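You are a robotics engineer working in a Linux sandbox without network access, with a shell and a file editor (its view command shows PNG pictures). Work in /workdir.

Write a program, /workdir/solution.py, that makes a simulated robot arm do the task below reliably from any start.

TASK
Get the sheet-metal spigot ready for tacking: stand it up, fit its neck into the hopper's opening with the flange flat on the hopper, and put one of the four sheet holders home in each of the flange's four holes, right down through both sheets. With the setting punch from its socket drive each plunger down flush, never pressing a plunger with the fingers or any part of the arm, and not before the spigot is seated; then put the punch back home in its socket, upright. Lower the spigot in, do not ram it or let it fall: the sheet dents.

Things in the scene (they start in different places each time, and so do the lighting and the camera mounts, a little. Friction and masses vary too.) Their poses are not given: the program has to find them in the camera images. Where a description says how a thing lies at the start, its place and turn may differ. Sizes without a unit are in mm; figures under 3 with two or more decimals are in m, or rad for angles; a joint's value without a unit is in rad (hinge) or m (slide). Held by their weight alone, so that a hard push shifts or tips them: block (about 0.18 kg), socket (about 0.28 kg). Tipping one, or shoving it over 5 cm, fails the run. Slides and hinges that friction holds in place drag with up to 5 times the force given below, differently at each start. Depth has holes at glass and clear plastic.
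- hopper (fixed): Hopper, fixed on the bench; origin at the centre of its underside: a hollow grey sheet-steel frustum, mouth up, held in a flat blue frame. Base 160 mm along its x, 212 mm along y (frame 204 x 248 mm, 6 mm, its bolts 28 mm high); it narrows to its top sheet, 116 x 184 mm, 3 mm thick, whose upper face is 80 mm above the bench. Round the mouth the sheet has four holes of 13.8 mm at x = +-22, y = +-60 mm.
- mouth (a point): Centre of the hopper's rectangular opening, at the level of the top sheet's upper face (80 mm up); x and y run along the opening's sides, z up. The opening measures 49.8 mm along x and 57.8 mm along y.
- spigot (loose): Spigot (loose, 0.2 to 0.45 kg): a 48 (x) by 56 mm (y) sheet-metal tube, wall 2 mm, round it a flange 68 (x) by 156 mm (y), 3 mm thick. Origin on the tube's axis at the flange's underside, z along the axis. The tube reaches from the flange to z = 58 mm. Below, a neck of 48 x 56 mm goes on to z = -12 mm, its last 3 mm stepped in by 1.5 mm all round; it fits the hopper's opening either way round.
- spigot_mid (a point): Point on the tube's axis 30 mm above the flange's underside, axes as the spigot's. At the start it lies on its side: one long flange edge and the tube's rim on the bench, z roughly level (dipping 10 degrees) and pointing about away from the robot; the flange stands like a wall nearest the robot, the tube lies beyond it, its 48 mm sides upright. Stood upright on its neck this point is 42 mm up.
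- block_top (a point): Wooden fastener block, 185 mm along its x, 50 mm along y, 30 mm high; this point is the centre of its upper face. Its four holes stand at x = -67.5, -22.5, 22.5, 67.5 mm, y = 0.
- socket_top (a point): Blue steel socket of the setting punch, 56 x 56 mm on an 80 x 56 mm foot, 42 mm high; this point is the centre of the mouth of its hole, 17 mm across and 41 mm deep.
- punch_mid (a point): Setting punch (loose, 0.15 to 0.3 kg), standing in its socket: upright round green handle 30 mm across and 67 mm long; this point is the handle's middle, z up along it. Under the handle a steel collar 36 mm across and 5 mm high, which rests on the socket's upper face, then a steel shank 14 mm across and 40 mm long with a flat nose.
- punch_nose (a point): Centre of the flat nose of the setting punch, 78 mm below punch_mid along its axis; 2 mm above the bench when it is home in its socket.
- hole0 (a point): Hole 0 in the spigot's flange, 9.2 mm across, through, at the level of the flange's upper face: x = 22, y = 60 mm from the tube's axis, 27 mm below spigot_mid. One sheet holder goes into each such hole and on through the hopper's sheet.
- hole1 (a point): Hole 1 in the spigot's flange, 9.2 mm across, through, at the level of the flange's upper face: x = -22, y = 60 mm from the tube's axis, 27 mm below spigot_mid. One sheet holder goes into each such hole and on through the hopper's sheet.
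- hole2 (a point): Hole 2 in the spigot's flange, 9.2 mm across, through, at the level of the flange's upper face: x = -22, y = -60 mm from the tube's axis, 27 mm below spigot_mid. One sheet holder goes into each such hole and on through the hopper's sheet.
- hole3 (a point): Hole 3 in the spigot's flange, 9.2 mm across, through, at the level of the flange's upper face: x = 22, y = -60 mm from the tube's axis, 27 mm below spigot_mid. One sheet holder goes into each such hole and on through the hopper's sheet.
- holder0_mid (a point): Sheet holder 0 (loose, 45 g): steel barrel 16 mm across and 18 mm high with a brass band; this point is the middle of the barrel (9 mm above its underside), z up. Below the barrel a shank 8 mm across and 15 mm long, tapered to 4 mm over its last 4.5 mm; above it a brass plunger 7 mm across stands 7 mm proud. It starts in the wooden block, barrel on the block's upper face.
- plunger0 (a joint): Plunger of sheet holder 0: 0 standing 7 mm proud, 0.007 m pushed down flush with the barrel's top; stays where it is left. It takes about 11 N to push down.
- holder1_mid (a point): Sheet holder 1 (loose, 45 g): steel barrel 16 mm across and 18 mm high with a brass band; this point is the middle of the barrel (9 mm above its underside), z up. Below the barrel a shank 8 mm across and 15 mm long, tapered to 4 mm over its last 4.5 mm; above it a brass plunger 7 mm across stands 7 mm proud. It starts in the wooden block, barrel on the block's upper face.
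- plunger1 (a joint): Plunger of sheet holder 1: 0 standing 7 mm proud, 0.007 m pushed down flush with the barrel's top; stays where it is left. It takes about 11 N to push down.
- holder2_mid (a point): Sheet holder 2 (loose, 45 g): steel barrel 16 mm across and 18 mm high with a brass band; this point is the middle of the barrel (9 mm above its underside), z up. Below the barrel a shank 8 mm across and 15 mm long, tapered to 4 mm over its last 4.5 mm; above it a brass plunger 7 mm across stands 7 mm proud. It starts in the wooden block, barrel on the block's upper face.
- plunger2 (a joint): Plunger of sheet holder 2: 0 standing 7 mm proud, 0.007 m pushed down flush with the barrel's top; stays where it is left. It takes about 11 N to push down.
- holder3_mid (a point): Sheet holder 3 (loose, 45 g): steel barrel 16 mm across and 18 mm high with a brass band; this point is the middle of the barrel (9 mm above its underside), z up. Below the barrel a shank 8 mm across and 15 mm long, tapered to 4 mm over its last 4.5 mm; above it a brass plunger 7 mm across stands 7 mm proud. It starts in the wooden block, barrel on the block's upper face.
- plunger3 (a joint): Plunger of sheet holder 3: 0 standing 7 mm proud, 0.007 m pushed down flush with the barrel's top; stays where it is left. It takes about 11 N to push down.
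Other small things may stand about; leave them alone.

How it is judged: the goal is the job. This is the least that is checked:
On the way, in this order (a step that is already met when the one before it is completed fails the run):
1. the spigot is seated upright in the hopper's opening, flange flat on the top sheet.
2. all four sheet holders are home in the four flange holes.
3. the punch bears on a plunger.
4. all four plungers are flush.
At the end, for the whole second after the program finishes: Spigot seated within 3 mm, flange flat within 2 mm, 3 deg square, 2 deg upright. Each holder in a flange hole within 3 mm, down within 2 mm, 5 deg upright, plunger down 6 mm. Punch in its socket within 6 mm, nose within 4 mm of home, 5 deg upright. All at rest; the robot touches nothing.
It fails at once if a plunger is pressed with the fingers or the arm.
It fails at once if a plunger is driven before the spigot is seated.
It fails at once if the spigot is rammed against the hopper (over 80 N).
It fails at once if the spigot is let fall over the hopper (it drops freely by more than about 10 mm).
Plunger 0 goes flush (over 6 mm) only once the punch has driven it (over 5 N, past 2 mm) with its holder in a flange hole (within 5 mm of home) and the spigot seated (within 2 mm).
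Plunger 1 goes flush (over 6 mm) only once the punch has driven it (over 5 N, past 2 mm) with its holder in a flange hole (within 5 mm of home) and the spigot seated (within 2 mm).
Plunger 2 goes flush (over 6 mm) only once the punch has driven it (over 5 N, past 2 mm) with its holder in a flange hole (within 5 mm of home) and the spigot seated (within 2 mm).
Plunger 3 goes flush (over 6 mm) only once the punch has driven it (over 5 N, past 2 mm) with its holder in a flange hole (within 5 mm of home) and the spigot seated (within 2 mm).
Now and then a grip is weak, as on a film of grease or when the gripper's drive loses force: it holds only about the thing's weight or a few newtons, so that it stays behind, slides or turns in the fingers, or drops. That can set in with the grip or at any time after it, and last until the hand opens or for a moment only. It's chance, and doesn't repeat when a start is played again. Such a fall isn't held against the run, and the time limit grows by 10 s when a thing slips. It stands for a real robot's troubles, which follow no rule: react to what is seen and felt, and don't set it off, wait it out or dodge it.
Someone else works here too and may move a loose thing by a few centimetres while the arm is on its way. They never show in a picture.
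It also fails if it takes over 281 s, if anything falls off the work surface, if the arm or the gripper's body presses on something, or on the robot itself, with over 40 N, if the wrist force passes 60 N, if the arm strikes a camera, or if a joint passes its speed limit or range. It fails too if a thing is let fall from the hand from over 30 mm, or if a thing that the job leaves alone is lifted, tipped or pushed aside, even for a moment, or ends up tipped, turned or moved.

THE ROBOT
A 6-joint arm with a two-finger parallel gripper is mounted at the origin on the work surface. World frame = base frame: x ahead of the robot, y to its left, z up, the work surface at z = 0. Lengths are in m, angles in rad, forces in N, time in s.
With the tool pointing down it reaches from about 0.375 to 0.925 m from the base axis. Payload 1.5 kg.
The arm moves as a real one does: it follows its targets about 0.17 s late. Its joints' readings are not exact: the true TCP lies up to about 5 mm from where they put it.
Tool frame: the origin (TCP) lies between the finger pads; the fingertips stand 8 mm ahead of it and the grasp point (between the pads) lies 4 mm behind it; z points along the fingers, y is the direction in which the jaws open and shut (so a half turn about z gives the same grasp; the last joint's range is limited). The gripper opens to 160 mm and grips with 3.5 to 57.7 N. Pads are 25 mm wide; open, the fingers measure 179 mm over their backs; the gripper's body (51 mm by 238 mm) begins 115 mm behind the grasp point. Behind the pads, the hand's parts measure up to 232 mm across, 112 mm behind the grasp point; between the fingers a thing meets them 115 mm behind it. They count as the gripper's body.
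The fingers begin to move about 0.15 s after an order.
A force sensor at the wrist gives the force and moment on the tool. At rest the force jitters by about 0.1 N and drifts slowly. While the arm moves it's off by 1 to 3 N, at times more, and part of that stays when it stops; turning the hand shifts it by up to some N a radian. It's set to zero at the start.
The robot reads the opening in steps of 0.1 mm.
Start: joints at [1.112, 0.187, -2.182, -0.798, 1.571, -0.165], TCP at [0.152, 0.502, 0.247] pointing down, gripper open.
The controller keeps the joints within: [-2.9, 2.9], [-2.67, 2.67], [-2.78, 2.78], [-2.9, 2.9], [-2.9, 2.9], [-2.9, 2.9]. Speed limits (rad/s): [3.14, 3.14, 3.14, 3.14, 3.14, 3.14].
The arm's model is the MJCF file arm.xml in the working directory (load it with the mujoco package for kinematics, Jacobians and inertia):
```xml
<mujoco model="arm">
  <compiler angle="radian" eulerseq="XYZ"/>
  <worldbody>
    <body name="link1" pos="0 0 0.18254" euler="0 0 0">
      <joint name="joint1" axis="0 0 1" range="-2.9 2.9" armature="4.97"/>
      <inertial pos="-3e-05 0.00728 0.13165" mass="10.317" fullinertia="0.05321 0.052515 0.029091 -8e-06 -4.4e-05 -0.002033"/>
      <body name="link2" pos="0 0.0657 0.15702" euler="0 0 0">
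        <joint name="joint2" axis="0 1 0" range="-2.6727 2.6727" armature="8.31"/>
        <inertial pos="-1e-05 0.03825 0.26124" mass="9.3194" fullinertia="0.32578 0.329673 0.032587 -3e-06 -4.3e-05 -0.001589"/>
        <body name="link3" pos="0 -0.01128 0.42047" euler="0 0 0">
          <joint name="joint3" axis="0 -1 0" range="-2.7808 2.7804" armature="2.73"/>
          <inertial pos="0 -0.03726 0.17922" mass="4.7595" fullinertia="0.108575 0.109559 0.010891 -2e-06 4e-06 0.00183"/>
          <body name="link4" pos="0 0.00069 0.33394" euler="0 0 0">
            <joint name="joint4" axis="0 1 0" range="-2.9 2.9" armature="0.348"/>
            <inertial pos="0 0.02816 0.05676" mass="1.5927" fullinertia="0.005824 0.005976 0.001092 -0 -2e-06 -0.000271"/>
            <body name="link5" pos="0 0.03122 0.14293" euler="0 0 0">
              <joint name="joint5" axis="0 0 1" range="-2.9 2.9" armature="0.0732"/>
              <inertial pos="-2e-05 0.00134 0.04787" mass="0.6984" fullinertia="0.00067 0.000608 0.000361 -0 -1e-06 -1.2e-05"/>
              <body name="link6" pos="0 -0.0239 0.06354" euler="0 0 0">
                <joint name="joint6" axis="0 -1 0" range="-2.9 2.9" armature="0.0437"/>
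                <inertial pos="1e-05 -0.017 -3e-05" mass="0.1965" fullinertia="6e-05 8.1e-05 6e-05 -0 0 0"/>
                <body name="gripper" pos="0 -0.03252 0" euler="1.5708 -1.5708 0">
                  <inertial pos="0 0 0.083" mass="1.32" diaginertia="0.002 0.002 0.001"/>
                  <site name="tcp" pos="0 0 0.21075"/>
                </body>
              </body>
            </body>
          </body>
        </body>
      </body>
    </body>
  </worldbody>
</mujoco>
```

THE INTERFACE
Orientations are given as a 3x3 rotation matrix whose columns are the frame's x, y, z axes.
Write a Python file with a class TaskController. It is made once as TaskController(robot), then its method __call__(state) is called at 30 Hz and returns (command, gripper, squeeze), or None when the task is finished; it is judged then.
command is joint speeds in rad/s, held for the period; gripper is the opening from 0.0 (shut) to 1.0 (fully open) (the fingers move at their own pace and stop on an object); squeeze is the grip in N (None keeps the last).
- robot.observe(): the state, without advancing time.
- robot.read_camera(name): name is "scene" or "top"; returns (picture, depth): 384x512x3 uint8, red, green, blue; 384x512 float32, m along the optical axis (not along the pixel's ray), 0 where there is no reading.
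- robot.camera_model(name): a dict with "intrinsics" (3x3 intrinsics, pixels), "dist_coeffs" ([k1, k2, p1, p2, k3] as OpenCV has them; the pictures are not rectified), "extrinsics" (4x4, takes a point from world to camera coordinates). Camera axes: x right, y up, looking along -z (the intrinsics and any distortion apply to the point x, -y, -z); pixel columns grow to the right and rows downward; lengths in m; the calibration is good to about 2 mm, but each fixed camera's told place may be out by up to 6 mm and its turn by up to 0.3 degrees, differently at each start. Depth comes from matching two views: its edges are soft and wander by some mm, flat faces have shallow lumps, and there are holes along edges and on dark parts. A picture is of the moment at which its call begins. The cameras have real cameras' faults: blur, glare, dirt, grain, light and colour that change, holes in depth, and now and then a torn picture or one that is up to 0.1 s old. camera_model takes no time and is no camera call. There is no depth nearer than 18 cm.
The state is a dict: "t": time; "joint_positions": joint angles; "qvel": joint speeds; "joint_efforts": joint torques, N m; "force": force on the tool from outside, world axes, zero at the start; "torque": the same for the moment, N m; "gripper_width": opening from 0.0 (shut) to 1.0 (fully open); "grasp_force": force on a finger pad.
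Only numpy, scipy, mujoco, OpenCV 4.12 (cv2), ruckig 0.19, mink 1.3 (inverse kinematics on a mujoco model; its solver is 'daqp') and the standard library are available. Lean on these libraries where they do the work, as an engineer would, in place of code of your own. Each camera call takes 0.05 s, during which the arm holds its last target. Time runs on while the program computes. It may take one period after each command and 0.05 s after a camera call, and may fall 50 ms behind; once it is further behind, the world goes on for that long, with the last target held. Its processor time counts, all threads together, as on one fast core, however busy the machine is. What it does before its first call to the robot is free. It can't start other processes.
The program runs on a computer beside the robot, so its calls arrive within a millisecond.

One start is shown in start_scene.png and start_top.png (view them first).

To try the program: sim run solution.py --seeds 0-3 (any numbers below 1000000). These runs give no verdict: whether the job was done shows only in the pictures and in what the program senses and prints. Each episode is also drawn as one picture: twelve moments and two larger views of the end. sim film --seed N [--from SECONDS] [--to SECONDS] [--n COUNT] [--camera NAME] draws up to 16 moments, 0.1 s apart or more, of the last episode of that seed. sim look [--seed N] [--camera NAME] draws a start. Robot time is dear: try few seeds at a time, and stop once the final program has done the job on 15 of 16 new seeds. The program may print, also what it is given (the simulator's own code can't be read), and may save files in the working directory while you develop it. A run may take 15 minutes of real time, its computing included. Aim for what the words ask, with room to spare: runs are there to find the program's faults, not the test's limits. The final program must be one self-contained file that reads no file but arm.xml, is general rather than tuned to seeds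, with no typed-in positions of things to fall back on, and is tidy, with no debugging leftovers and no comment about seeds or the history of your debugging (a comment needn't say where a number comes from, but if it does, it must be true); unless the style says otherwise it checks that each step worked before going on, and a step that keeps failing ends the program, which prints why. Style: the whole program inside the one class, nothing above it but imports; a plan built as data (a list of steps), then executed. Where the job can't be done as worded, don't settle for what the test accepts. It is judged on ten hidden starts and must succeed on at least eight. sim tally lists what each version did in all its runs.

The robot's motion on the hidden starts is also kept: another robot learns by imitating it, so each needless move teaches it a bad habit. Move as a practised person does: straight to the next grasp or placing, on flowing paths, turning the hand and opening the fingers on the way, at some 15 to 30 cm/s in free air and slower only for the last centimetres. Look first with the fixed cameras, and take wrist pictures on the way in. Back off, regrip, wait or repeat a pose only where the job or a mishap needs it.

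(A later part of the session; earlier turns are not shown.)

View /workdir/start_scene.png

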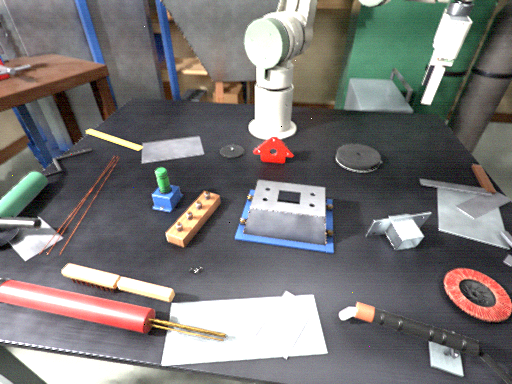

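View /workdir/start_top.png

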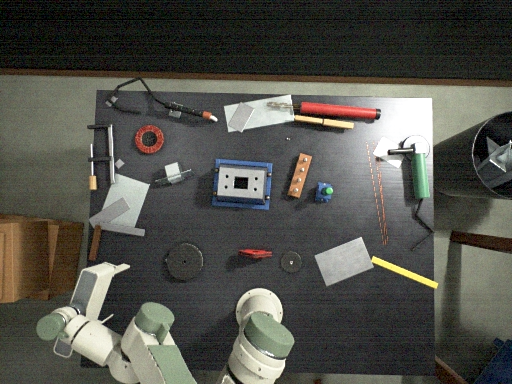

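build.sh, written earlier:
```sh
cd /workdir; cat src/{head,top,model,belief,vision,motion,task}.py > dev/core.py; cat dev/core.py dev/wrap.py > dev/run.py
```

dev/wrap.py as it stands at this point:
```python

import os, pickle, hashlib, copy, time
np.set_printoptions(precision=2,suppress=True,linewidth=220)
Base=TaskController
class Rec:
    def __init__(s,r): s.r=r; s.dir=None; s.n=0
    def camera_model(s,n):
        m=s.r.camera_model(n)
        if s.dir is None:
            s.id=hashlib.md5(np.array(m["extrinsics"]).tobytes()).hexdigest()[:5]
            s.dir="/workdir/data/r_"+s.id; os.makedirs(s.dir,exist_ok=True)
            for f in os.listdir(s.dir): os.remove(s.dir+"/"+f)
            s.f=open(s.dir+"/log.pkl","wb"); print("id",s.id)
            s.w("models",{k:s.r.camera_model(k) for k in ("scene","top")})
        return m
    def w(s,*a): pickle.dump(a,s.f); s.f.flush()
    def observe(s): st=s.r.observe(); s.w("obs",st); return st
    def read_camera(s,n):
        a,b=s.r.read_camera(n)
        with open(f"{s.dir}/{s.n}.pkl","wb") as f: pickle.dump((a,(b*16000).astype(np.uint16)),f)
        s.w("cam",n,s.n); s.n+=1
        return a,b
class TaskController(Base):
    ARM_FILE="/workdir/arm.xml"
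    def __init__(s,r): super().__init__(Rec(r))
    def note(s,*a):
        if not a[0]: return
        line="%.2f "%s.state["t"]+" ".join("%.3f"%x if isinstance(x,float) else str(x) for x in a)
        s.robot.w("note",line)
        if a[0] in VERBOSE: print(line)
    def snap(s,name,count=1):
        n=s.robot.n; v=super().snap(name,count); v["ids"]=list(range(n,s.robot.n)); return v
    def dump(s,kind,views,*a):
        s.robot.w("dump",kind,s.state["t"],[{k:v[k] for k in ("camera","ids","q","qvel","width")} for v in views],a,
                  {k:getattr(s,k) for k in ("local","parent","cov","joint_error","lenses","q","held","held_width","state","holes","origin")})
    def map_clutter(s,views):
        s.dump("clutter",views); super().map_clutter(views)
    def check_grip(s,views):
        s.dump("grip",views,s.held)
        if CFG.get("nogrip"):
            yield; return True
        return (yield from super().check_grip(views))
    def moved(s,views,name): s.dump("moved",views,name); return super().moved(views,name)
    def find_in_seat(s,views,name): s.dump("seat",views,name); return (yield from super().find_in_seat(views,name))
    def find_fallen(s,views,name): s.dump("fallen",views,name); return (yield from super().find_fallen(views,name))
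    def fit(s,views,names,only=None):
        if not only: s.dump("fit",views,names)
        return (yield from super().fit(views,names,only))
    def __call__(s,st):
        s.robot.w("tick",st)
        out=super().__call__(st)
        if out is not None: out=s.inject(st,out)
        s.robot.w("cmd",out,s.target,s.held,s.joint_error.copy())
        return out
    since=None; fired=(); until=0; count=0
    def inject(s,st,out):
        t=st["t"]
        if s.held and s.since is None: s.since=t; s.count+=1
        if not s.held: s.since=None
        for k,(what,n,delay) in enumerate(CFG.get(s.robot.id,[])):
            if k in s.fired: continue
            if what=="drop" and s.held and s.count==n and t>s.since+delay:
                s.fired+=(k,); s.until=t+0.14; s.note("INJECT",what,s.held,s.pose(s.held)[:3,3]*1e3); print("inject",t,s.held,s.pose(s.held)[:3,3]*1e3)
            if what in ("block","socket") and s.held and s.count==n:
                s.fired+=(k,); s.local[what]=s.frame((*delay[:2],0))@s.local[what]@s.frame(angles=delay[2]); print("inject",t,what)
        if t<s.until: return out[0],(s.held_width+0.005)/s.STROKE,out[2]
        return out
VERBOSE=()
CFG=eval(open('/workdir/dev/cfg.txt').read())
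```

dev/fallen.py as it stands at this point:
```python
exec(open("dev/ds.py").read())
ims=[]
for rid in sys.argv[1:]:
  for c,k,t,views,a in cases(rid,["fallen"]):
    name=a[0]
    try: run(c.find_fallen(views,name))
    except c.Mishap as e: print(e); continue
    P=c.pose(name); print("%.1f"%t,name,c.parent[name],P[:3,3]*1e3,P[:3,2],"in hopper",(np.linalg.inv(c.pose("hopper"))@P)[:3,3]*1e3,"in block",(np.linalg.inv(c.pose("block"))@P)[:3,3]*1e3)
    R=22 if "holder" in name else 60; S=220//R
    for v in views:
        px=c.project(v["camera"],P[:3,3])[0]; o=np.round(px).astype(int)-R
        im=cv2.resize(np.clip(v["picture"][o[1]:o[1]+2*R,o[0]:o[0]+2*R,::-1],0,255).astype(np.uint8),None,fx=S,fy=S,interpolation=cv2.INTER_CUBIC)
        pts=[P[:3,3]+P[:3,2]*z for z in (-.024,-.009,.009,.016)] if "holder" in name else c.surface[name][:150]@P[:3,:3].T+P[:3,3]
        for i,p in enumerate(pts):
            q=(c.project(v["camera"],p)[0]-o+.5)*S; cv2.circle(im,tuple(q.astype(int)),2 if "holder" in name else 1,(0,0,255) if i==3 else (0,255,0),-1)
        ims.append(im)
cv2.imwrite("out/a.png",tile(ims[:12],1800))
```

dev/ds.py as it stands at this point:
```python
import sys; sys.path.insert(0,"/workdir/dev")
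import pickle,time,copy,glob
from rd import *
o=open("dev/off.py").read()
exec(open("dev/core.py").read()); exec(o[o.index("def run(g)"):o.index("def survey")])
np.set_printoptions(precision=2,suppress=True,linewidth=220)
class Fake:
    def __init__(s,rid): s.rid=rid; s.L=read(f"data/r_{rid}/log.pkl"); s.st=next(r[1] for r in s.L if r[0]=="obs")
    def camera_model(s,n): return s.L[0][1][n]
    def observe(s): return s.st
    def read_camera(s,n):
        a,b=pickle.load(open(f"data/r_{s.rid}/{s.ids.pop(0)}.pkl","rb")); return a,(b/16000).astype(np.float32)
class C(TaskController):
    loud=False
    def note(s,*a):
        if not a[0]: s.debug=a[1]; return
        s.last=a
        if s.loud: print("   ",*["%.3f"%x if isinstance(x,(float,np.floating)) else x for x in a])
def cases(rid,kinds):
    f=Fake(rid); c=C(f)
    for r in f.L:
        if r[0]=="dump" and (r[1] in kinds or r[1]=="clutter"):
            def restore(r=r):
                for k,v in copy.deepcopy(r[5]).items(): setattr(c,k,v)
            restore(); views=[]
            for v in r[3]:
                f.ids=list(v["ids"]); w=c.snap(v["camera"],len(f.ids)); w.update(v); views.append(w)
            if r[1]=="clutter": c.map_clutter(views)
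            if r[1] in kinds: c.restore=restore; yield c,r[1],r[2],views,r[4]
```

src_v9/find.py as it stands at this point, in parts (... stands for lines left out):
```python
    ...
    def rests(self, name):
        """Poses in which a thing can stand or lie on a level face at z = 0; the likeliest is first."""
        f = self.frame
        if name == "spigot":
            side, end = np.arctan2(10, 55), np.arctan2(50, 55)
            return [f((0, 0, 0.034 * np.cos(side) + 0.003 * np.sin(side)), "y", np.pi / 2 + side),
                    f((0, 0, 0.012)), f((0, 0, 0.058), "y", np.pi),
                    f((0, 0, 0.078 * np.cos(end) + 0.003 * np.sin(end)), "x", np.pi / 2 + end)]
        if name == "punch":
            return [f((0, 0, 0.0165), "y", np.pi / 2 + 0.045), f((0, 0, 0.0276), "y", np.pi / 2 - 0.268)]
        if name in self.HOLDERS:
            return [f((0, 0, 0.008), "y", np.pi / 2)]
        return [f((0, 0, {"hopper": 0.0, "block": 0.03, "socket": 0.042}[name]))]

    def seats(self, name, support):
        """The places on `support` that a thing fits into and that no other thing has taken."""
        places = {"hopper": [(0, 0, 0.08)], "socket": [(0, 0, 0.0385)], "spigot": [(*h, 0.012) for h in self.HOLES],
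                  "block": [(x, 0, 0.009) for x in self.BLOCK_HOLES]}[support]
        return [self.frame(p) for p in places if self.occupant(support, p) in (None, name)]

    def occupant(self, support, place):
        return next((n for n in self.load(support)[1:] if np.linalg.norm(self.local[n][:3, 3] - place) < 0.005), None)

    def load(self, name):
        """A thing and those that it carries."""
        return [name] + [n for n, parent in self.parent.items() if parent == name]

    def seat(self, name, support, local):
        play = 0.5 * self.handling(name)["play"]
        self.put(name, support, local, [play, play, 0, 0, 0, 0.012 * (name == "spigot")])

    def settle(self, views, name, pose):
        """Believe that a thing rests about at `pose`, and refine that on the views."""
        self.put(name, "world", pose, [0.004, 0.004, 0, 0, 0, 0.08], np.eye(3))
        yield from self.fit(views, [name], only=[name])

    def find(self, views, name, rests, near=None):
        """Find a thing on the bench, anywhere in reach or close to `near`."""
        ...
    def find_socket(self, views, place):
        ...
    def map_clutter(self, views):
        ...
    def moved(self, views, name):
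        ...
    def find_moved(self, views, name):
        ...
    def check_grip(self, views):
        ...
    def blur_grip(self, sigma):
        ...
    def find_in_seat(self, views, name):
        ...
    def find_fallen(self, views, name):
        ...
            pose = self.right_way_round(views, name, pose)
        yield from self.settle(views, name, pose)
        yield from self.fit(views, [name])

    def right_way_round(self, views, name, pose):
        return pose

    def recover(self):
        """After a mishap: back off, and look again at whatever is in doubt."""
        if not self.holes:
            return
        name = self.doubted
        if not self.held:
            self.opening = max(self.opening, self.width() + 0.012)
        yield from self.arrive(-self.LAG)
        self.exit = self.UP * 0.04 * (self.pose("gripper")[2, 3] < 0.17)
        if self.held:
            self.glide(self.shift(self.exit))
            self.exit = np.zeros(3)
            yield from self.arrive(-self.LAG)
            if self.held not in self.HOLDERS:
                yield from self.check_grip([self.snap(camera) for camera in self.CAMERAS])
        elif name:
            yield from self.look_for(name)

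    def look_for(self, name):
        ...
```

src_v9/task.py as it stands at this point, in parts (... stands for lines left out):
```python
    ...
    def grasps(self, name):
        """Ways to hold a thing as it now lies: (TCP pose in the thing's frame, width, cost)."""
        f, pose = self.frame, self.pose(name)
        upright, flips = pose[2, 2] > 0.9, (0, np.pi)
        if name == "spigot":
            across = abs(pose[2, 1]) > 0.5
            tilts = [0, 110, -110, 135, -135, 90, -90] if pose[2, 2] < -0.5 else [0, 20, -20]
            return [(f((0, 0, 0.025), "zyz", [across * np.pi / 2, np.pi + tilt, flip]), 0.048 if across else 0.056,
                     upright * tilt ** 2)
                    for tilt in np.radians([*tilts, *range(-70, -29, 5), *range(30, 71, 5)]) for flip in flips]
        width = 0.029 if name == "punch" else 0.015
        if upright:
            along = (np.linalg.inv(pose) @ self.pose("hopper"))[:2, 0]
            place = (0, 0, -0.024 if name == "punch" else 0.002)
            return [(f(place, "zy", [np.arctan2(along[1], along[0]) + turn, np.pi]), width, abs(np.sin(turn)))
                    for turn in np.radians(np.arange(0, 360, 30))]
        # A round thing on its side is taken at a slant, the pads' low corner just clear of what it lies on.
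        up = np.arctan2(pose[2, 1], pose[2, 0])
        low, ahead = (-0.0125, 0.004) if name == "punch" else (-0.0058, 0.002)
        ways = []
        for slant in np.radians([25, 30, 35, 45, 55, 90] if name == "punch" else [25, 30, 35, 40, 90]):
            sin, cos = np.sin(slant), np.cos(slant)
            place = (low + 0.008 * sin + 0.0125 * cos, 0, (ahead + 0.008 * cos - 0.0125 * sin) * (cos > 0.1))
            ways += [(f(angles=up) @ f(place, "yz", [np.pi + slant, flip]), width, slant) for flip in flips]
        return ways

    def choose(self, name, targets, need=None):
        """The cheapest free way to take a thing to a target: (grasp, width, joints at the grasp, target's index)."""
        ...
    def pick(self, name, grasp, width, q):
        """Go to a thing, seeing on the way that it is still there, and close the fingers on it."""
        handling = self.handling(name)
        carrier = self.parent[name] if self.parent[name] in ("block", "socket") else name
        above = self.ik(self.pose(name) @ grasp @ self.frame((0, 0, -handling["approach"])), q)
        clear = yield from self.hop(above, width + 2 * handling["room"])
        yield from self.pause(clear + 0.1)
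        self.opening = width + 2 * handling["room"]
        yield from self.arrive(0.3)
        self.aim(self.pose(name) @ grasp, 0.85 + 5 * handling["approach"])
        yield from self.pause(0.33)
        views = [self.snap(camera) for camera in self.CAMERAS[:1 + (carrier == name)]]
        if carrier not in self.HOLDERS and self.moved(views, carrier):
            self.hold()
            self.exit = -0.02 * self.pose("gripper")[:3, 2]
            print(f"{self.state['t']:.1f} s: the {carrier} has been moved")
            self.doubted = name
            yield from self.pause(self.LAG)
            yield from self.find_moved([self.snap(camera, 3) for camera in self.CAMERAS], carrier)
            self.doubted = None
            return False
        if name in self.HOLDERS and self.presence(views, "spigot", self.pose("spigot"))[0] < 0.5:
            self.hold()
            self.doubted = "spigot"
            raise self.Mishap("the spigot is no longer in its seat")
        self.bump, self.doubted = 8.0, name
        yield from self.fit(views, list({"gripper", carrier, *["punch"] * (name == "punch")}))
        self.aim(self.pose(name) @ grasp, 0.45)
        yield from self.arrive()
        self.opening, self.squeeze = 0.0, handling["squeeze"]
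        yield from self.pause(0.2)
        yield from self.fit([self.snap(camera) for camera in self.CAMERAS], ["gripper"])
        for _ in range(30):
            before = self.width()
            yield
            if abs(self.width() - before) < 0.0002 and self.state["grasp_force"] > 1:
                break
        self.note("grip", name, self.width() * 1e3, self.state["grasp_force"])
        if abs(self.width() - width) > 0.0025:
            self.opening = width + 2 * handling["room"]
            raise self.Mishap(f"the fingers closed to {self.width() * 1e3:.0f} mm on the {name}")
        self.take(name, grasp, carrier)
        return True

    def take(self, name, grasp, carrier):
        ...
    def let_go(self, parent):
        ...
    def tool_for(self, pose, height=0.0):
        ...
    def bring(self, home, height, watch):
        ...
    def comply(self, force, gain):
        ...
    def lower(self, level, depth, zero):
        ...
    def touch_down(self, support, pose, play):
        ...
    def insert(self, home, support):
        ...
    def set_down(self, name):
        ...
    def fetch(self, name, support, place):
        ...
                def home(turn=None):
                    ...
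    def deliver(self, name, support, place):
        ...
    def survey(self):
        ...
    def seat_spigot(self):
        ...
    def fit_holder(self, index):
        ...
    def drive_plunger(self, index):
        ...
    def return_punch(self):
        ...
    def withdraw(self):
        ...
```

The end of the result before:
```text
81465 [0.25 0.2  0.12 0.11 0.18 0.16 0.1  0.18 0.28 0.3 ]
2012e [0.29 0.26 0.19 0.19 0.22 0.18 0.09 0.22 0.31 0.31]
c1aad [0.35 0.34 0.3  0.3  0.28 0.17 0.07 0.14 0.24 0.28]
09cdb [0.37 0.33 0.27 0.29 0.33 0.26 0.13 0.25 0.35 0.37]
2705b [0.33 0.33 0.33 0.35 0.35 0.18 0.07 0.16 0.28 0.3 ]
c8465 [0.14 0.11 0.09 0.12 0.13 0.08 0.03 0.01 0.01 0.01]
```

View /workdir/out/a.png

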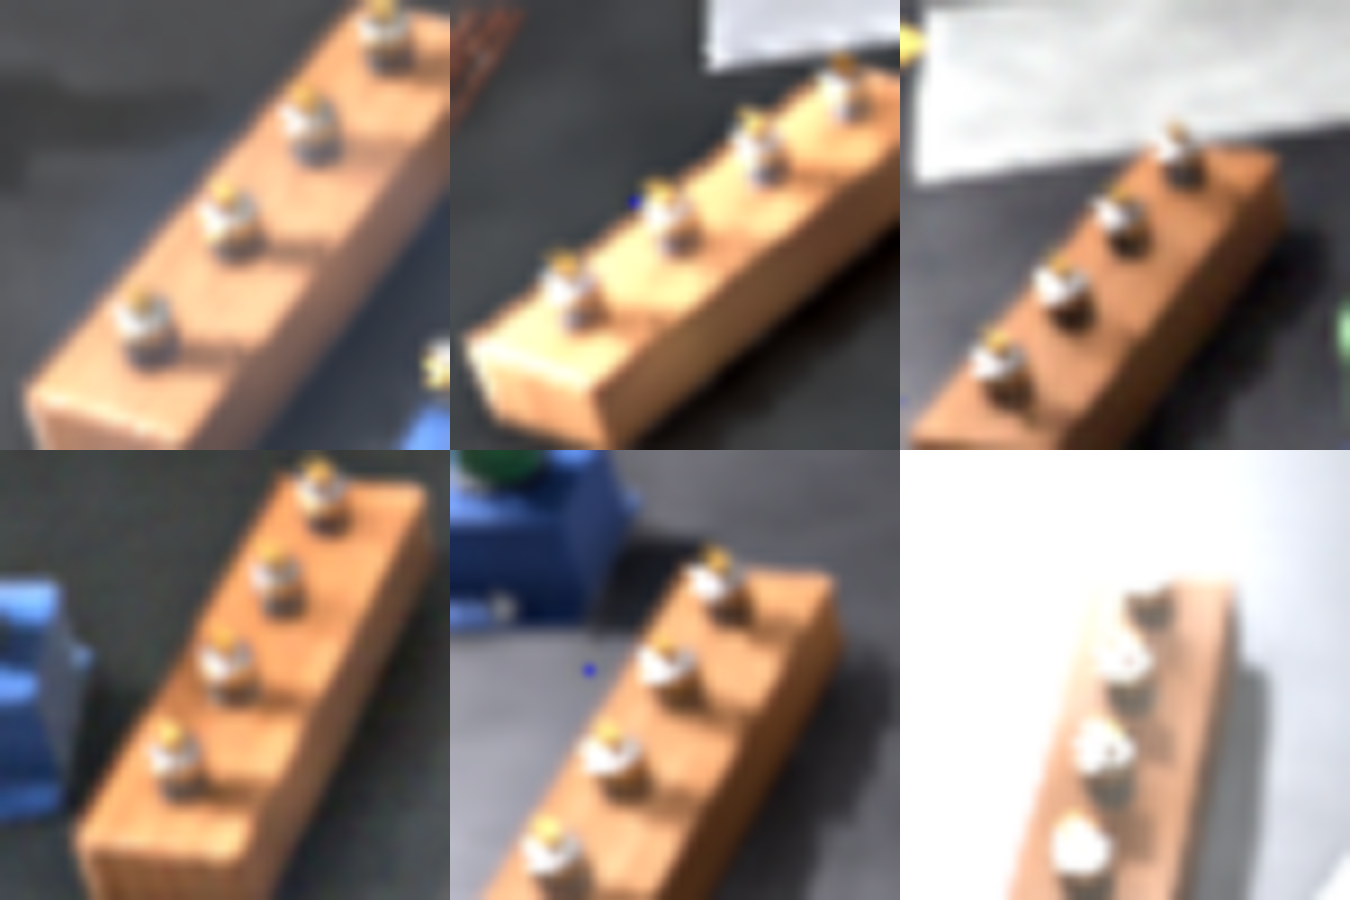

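```bash
cd /workdir && python - <<'E'
s=open("dev/wrap.py").read()
s=s.replace('''    def __init__(s,r): super().__init__(Rec(r))
''','''    def __init__(s,r):
        super().__init__(Rec(r))
        if CFG.get("scatter"):
            s.plan.insert(CFG.get("at",1),("scatter",s.scatter,()))
            if CFG.get("stop"): s.plan=s.plan[:CFG.get("at",1)+1]
    scattered=False
    def scatter(s):
        if s.scattered: return
        s.scattered=True; rng=np.random.default_rng(int(s.robot.id,16))
        for n in CFG["scatter"]:
            spots=np.array([(r*np.cos(a),r*np.sin(a),0) for r in (.45,.52,.6) for a in np.arange(-8,9)/10])
            spots=spots[s.footprints(n).query(spots[:,:2])[0]>0.085]
            for p in spots[np.argsort(np.linalg.norm(spots-s.pose("block")[:3,3],axis=1))]:
                T=s.frame(p+[0,0,.0785+.005 if n=="punch" else .03],"zx",[rng.uniform(-3,3),.35])
                ch=yield from s.choose(n,[T],True)
                if ch: break
            yield from s.pick(n,*ch[:3]); yield from s.hop(s.reach(T@ch[0]),s.held_width); yield from s.arrive(-.1)
            yield from s.let_go("world"); s.opening+=.03; yield from s.pause(.4)
        q=np.array(s.START); q[0],q[5]=np.copysign(q[0],s.q[0]),s.q[5]
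        yield from s.hop(q,s.opening); yield from s.arrive(-.3)
        for n in CFG["scatter"]: s.local[n]=s.frame((-2,0,0))
        for k in range(1+CFG.get("stop",0)):
            views=[s.snap(c,3) for c in s.CAMERAS]; s.dump("scatter",views,CFG["scatter"]); yield
        if not CFG.get("stop"):
            for n in CFG["scatter"][::-1]: yield from s.find_fallen(views,n)
''')
open("dev/wrap.py","w").write(s)
E
bash dev/build.sh; echo '{"scatter":["holder0","holder1","holder2","holder3","punch"],"stop":1}' > dev/cfg.txt; sim run dev/run.py --seeds 13-14
```

```text
seed 13: ran (11.84 s, 0.23 s of it while the program computed)
  peaks (forces smoothed over 0.04 s; joint_speed as a share of its limit): {'wrist_N': 2.28, 'joint_speed': 0.24}; upsets: ['spigot was moved 32 mm at 2.5 s']
  printed:
    id 8ccef
    5.4 s, scatter: the spigot is no longer in its seat
    Done in 10.5 s.
seed 14: ran (47.17 s, 0.68 s of it while the program computed)
  peaks (forces smoothed over 0.04 s; joint_speed as a share of its limit): {'wrist_N': 4.63, 'joint_speed': 0.52}
  printed:
    id a8ead
    Done in 45.9 s.
seed 13 drawn, picture: /workdir/pics/film_30_13.png
seed 14 drawn, picture: /workdir/pics/film_30_14.png
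2 run
```

```bash
cd /workdir && cp -r data/r_a8ead data/r_scat1; sed -i 's/for c,k,t,views,a in cases(rid,\["fallen"\]):/for c,k,t,views,name in ((c,k,t,v,n) for c,k,t,v,a in cases(rid,["fallen","scatter"]) for n in (a[0][::-1] if k=="scatter" else a)):/; s/^    name=a\[0\]$//; s/ims\[:12\]/ims[:20]/' dev/fallen.py; sed -i 's/^class C(TaskController):/class C(TaskController):/' dev/ds.py; python dev/fallen.py scat1
```

View /workdir/out/a.png

```text
45.2 punch world [416.8  510.45  14.76] [-0.86  0.51 -0.06] in hopper [ -50.8  -595.44   14.76] in block [ 169.14 -781.65  -15.24]
45.2 holder3 world [533.32 175.99   8.  ] [ 0.94 -0.33  0.  ] in hopper [ -92.26 -243.69    8.  ] in block [  43.21 -450.62  -22.  ]
45.2 holder2 world [655.48 139.65   8.  ] [ 0.41 -0.91  0.  ] in hopper [-203.71 -181.79    8.  ] in block [ -79.98 -417.73  -22.  ]
45.2 holder1 world [473.94 475.59   8.  ] [ 0.72 -0.7   0.  ] in hopper [ -99.16 -548.97    8.  ] in block [ 110.89 -748.36  -22.  ]
45.2 holder0 world [ 333.18 -236.81    8.  ] [-1.    0.08  0.  ] in hopper [192.34 116.12   8.  ] in block [231.54 -32.3  -22.  ]
45.5 punch world [417.15 510.24  14.5 ] [-0.86  0.51 -0.05] in hopper [ -51.09 -595.15   14.5 ] in block [ 168.79 -781.45  -15.5 ]
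45.5 holder3 world [534.08 175.23   8.  ] [ 0.92 -0.4   0.  ] in hopper [ -92.86 -242.81    8.  ] in block [  42.42 -449.91  -22.  ]
45.5 holder2 world [ 333.68 -236.08    8.  ] [ 1. -0.  0.] in hopper [191.69 115.48   8.  ] in block [231.07 -33.08 -22.  ]
45.5 holder1 world [657.54 138.23   8.  ] [ 0.66 -0.75  0.  ] in hopper [-205.41 -179.95    8.  ] in block [ -82.08 -416.37  -22.  ]
45.5 holder0 world [461.46 287.39   8.  ] [-0.84  0.54  0.  ] in hopper [ -46.22 -367.93    8.  ] in block [ 118.16 -559.89  -22.  ]
```

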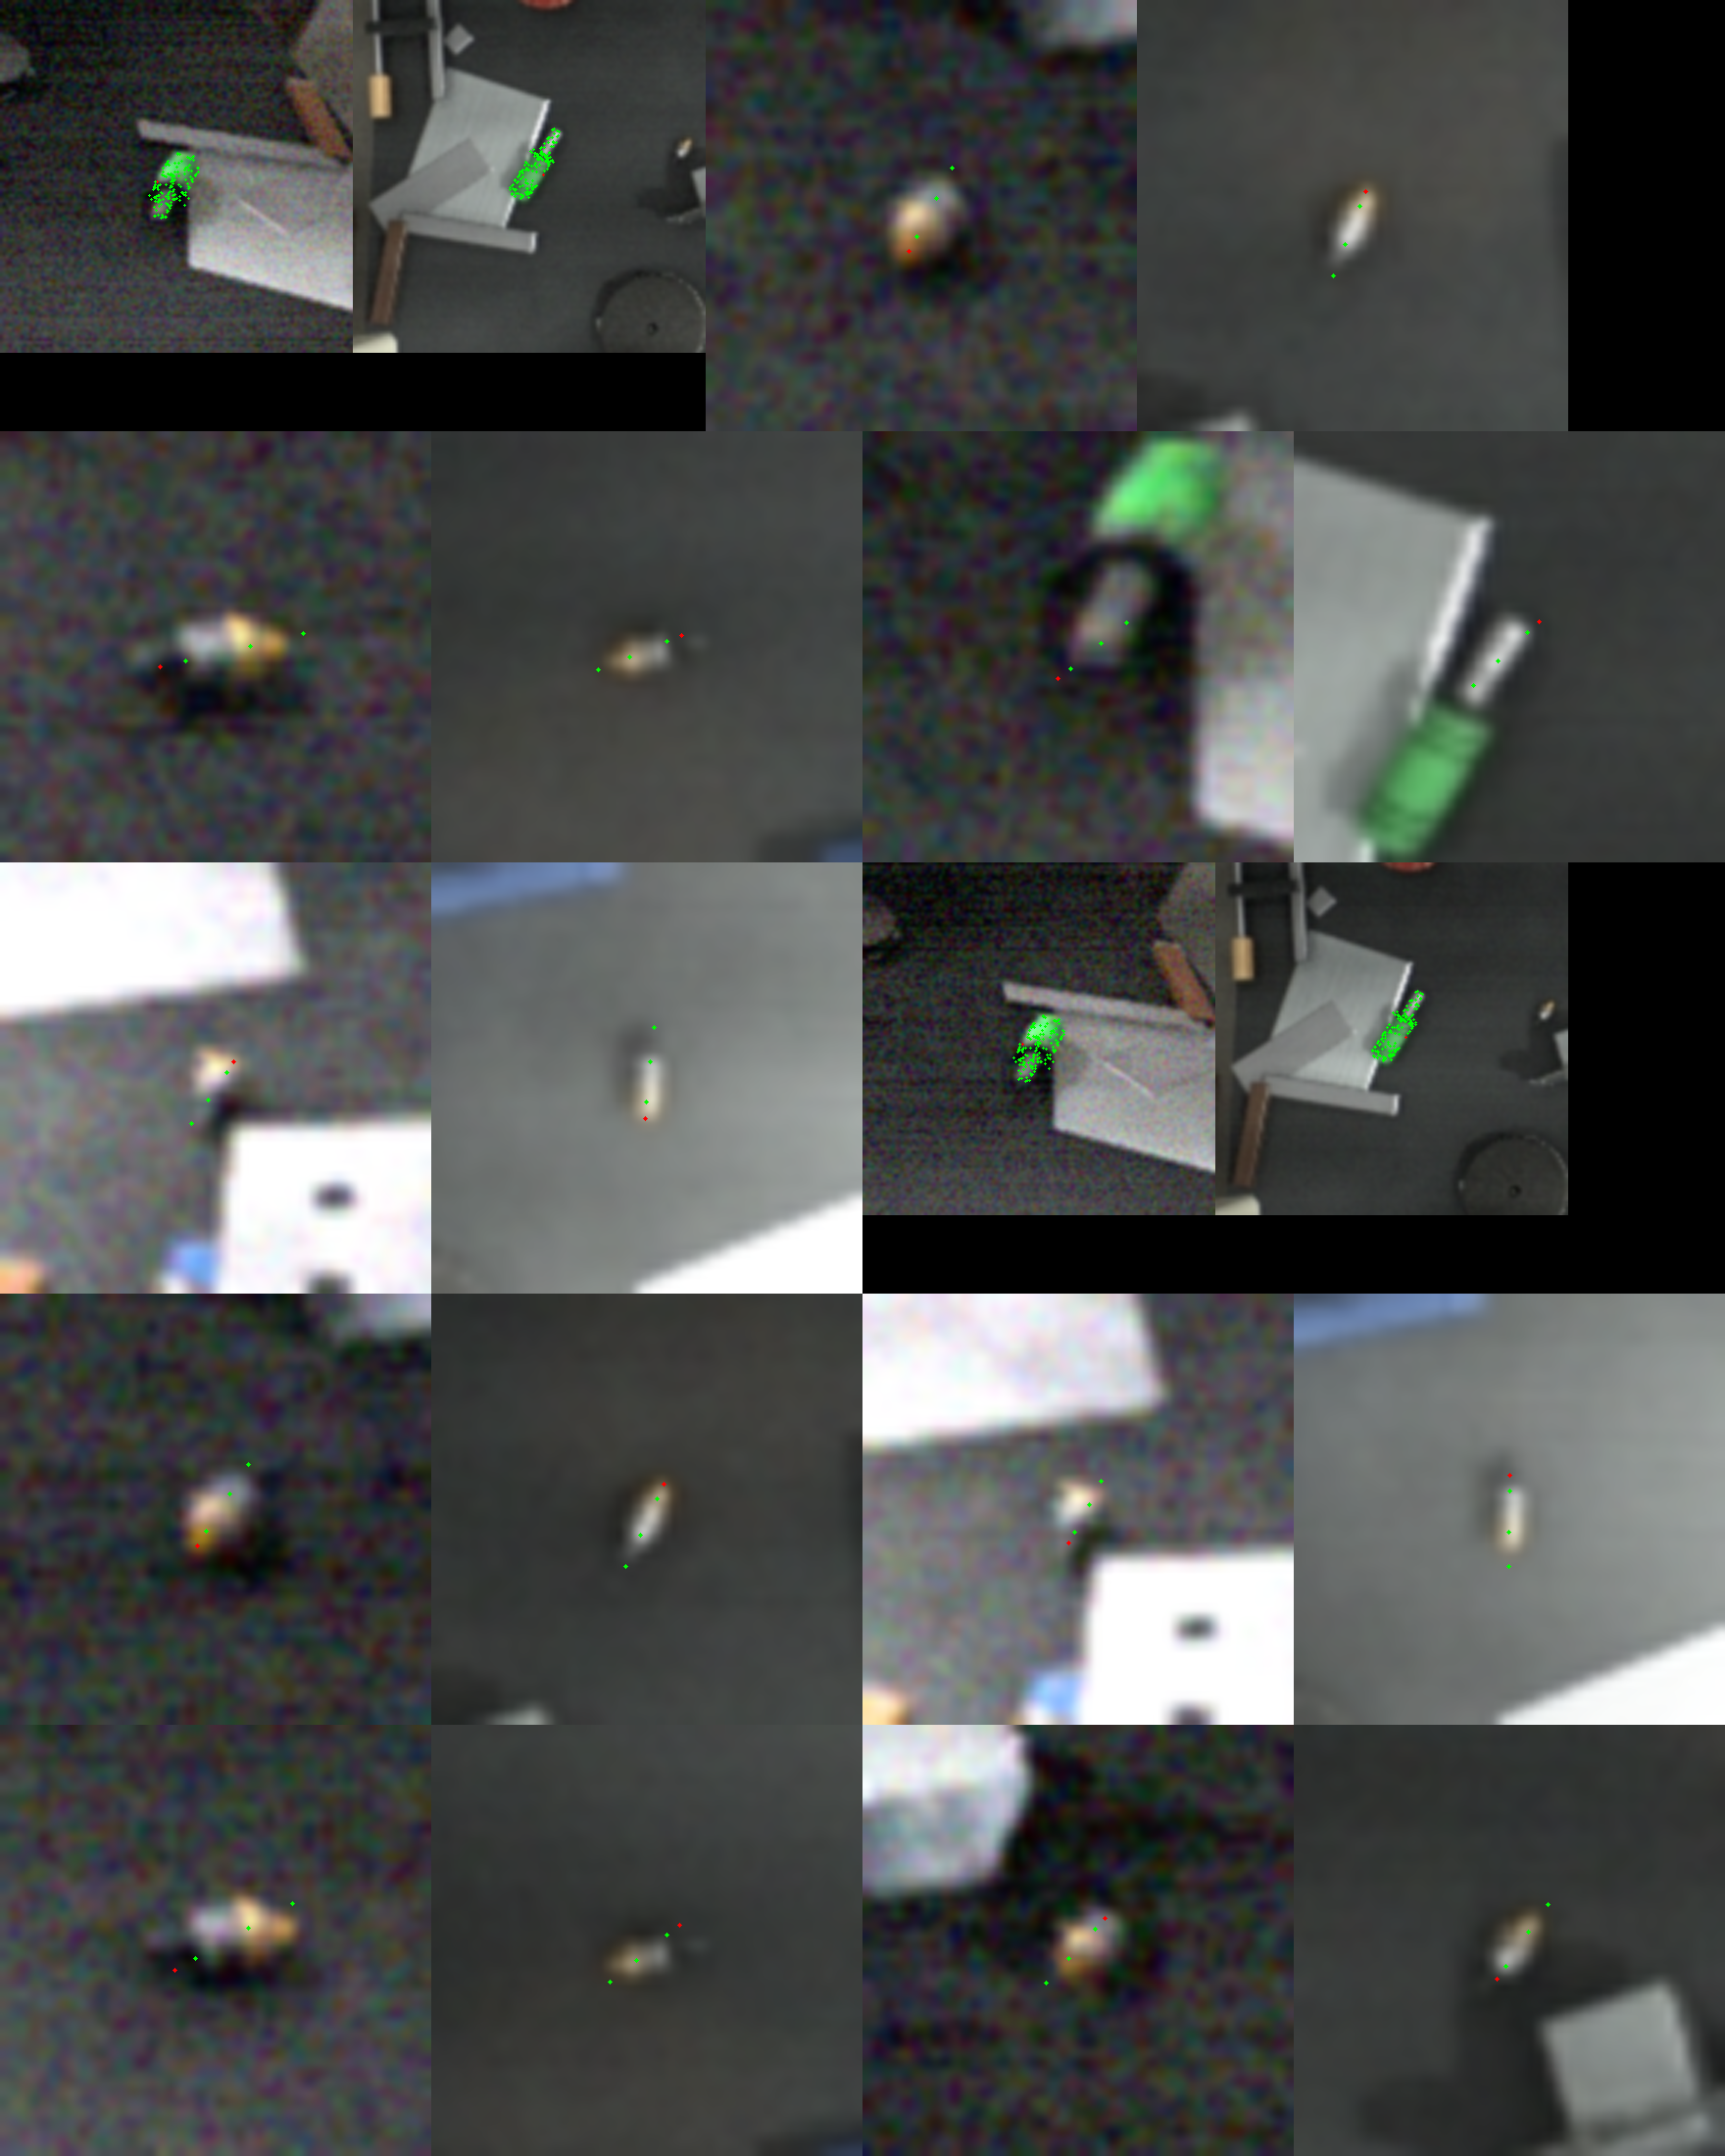

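```bash
cd /workdir && python - <<'E'
exec(open("dev/ed.py").read())
between("find","        if name in self.HOLDERS:\n            pose = self.right_way_round","    def recover(",'''        if name in self.HOLDERS:
            self.put(name, "world", self.streak(views, pose), [0.001, 0.001, 0, 0, 0, 0.1], np.eye(3))
        else:
            yield from self.settle(views, name, pose)
            yield from self.fit(views, [name])
        self.note("found", name, self.pose(name))

    def streak(self, views, pose):
        """Refine a lying holder's pose on the pictures, which show it as a streak with brass at the plunger's end."""
        # Each mark: mm along and across the holder, and the weights of standing out and of being brass there.
        marks = np.array([(-8, 0, 1, -1.5), (-3, 0, 1, -1.5), (4, 0, 1, 1), (8, 0, 1, 1), (12, 0, 0.5, 1),
                          (-16, 0, -0.4, 0), (20, 0, -0.4, 0),
                          *[(along, side, -0.6, 0) for along in (-7, 2, 11) for side in (-9, 9)]])
        shifts = np.arange(-6, 6.1, 1.5) / 1e3
        x, y, turn = np.array(list(itertools.product(shifts, shifts, np.radians(np.arange(0, 360, 6))))).T
        spots = (x + 1j * y)[:, None] + np.exp(1j * turn)[:, None] * (marks[:, 0] + 1j * marks[:, 1]) / 1e3
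        points = np.stack([spots.real, spots.imag, 0 * spots.real], -1) + pose[:3, 3]
        score = 0
        for view in views:
            pixels = self.project(view["camera"], points)[0].astype(np.float32)
            colours = cv2.remap(view["picture"], pixels, None, cv2.INTER_LINEAR)
            colours -= np.median(colours[:, 5:], axis=(0, 1))
            weight = 1.0 if view["camera"] == "top" else 0.4
            score = score + weight * (np.abs(colours).mean(2) @ marks[:, 2] + (colours @ [1, 0, -1]) @ marks[:, 3])
        best = np.argmax(score)
        return self.frame(pose[:3, 3] + [x[best], y[best], 0], "zy", [turn[best], np.pi / 2])

''')
sub("task",'''list({"gripper", carrier, *["punch"] * (name == "punch")}))''','''["gripper", *sorted({carrier, name} - set(self.HOLDERS))])''')
E
bash dev/build.sh; sed -i 's/^    R=22 if "holder" in name/    if "holder" not in name and len(sys.argv)>2: continue\n    R=14 if "holder" in name/; s/S=220\/\/R/S=150\/\/R/; s/ims\[:20\]/ims[:30]/' dev/fallen.py; python dev/fallen.py scat1 drop1
```

View /workdir/out/a.png

```text
45.2 punch world [416.8  510.45  14.76] [-0.86  0.51 -0.06] in hopper [ -50.8  -595.44   14.76] in block [ 169.14 -781.65  -15.24]
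45.2 holder3 world [533.57 174.21   8.  ] [ 0.91 -0.41  0.  ] in hopper [ -92.15 -241.91    8.  ] in block [  42.89 -448.86  -22.  ]
45.2 holder2 world [652.2  140.88   8.  ] [-0.31  0.95  0.  ] in hopper [-200.77 -183.73    8.  ] in block [ -76.64 -418.9   -22.  ]
45.2 holder1 world [473.09 479.88   8.  ] [-0.87  0.5   0.  ] in hopper [ -99.16 -553.42    8.  ] in block [ 112.   -752.68  -22.  ]
45.2 holder0 world [ 330.66 -238.56    8.  ] [-1.  0.  0.] in hopper [195.16 117.26   8.  ] in block [234.01 -30.5  -22.  ]
45.5 punch world [417.15 510.24  14.5 ] [-0.86  0.51 -0.05] in hopper [ -51.09 -595.15   14.5 ] in block [ 168.79 -781.45  -15.5 ]
45.5 holder3 world [532.78 174.92   8.  ] [ 0.91 -0.41  0.  ] in hopper [ -91.53 -242.77    8.  ] in block [  43.7  -449.54  -22.  ]
45.5 holder2 world [ 332.11 -239.51    8.  ] [-0.99  0.1   0.  ] in hopper [193.96 118.5    8.  ] in block [232.54 -29.59 -22.  ]
45.5 holder1 world [651.56 141.19   8.  ] [-0.21  0.98  0.  ] in hopper [-200.22 -184.17    8.  ] in block [ -76.  -419.2  -22. ]
45.5 holder0 world [461.62 288.47   8.  ] [ 0.87 -0.5   0.  ] in hopper [ -46.59 -369.01    8.  ] in block [ 118.05 -561.03  -22.  ]
22.6 holder3 world [ 601.02 -128.01    8.  ] [-0.95 -0.31  0.  ] in hopper [  15.28 -153.65    8.  ] in block [ 75.32  32.97 -22.  ]
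25.1 holder3 world [ 600.37 -128.29    8.  ] [-0.91 -0.41  0.  ] in hopper [  14.69 -154.02    8.  ] in block [ 74.63  32.83 -22.  ]
27.6 holder3 world [ 601.47 -128.51    8.  ] [-0.98 -0.21  0.  ] in hopper [  15.81 -153.98    8.  ] in block [ 75.69  32.48 -22.  ]
30.2 holder3 world [ 600.66 -128.34    8.  ] [-0.91 -0.41  0.  ] in hopper [  14.99 -153.97    8.  ] in block [ 74.93  32.79 -22.  ]
32.7 holder3 world [ 602.06 -128.76    8.  ] [-0.98 -0.21  0.  ] in hopper [  16.44 -154.08    8.  ] in block [ 76.23  32.17 -22.  ]
```

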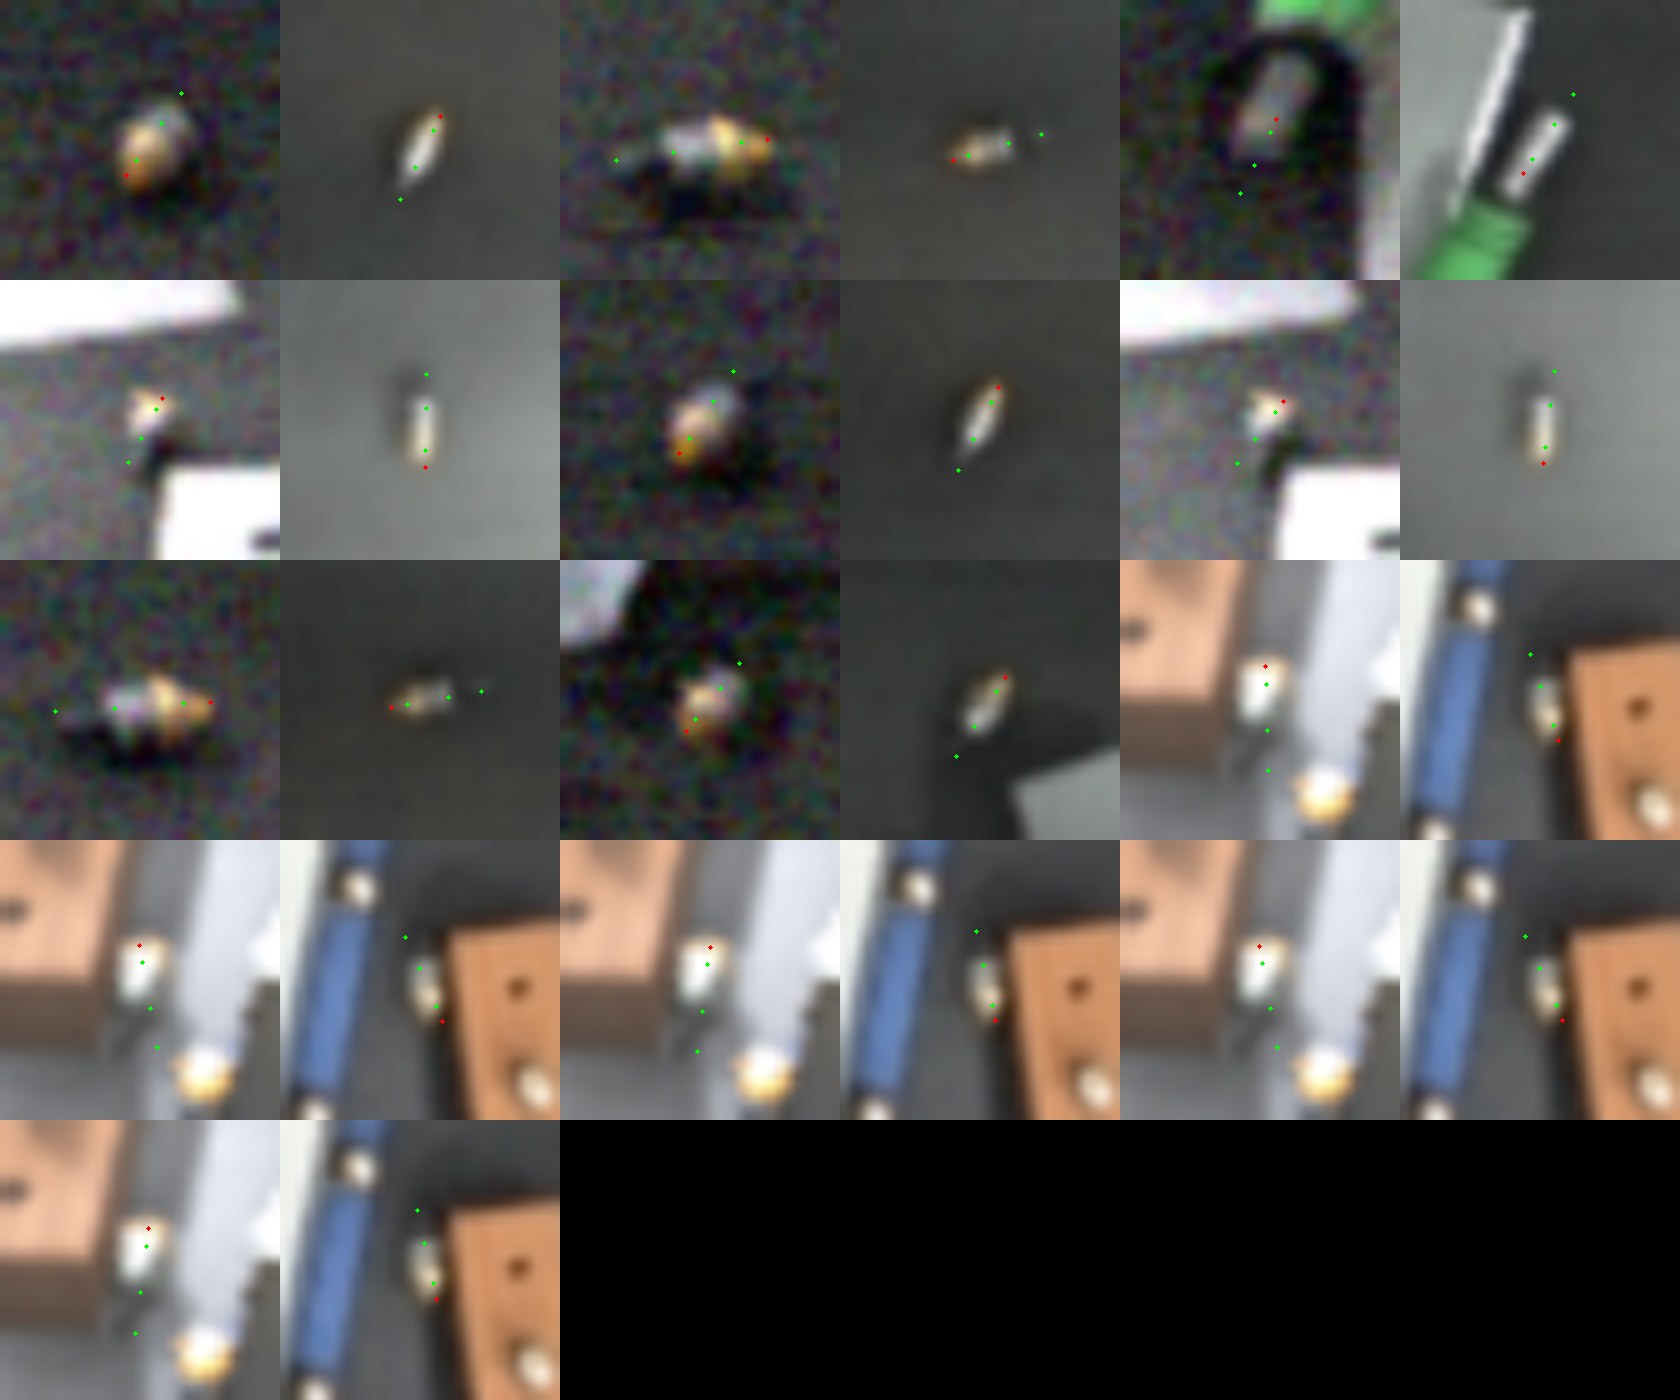

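```bash
cd /workdir && python - <<'E'
exec(open("dev/ed.py").read())
sub("task","""            ways += [(f(angles=up) @ f(place, "yz", [np.pi + slant, flip]), width, slant) for flip in flips]
""","""            ways += [(f(angles=up) @ f(place, "yz", [np.pi + slant, flip]), width, slant) for flip in flips]
        if name in self.HOLDERS:  # one that lies against a wall is pinched by the barrel's ends, above the plunger
            ways += [(f(angles=up) @ f((0.013, aside, 0), "yz", [-np.pi / 2, np.pi / 2 + flip]), 0.018, 5 + abs(aside))
                     for aside in (0, 0.009, -0.009) for flip in flips]
""")
E
bash dev/build.sh; cat > dev/choice.py <<'E'
exec(open("dev/ds.py").read())
for rid in sys.argv[1:]:
  for c,k,t,views,name in ((c,k,t,v,n) for c,k,t,v,a in cases(rid,["fallen","scatter"]) for n in (a[0][::-1] if k=="scatter" else a)):
    run(c.find_fallen(views,name)); c.held=None
    if k=="scatter": c.seat("spigot","hopper",c.frame((0,0,.08)))
    sup,pl={"punch":("socket",c.frame((0,0,.0385))),"spigot":("hopper",c.frame((0,0,.08)))}.get(name,("spigot",c.holes[0]))
    ch=run(c.choose(name,[c.pose(sup)@pl@c.frame(angles=a) for a in np.arange(12)*np.pi/6])); T=run.t; how="direct"
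    if not ch:
        for i,tg in enumerate(c.spare_places(name)):
            ch=run(c.choose(name,tg,True)); T+=run.t; how="spare %d"%i
            if ch: break
    print(rid,name,c.pose(name)[:3,3]*1e3,how,ch and (np.degrees(np.arccos(-ch[0][2,2])).round(),ch[1]),"%.2f s"%T)
E
python dev/choice.py drop1 scat1
```

```text
drop1 holder3 [ 601.02 -128.01    8.  ] spare 0 (np.float64(90.0), 0.018) 0.27 s
drop1 holder3 [ 600.37 -128.29    8.  ] spare 0 None 0.31 s
drop1 holder3 [ 601.47 -128.51    8.  ] spare 0 (np.float64(90.0), 0.018) 0.24 s
drop1 holder3 [ 600.66 -128.34    8.  ] spare 0 None 0.27 s
drop1 holder3 [ 602.06 -128.76    8.  ] spare 0 (np.float64(90.0), 0.018) 0.23 s
scat1 punch [416.8  510.45  14.76] direct (np.float64(45.0), 0.029) 0.18 s
scat1 holder3 [533.55 174.25   8.  ] direct (np.float64(40.0), 0.015) 0.17 s
scat1 holder2 [399.56 186.38   8.  ] direct (np.float64(40.0), 0.015) 0.14 s
scat1 holder1 [398.91 173.65   8.  ] direct (np.float64(90.0), 0.015) 0.10 s
scat1 holder0 [412.6  253.64   8.  ] direct (np.float64(35.0), 0.015) 0.16 s
scat1 punch [417.15 510.24  14.5 ] direct (np.float64(45.0), 0.029) 0.18 s
scat1 holder3 [533.67 174.37   8.  ] direct (np.float64(40.0), 0.015) 0.18 s
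scat1 holder2 [ 331.83 -239.24    8.  ] spare 0 None 0.13 s
scat1 holder1 [393.33 178.33   8.  ] direct (np.float64(90.0), 0.015) 0.11 s
scat1 holder0 [651.84 140.62   8.  ] direct (np.float64(30.0), 0.015) 0.19 s
```

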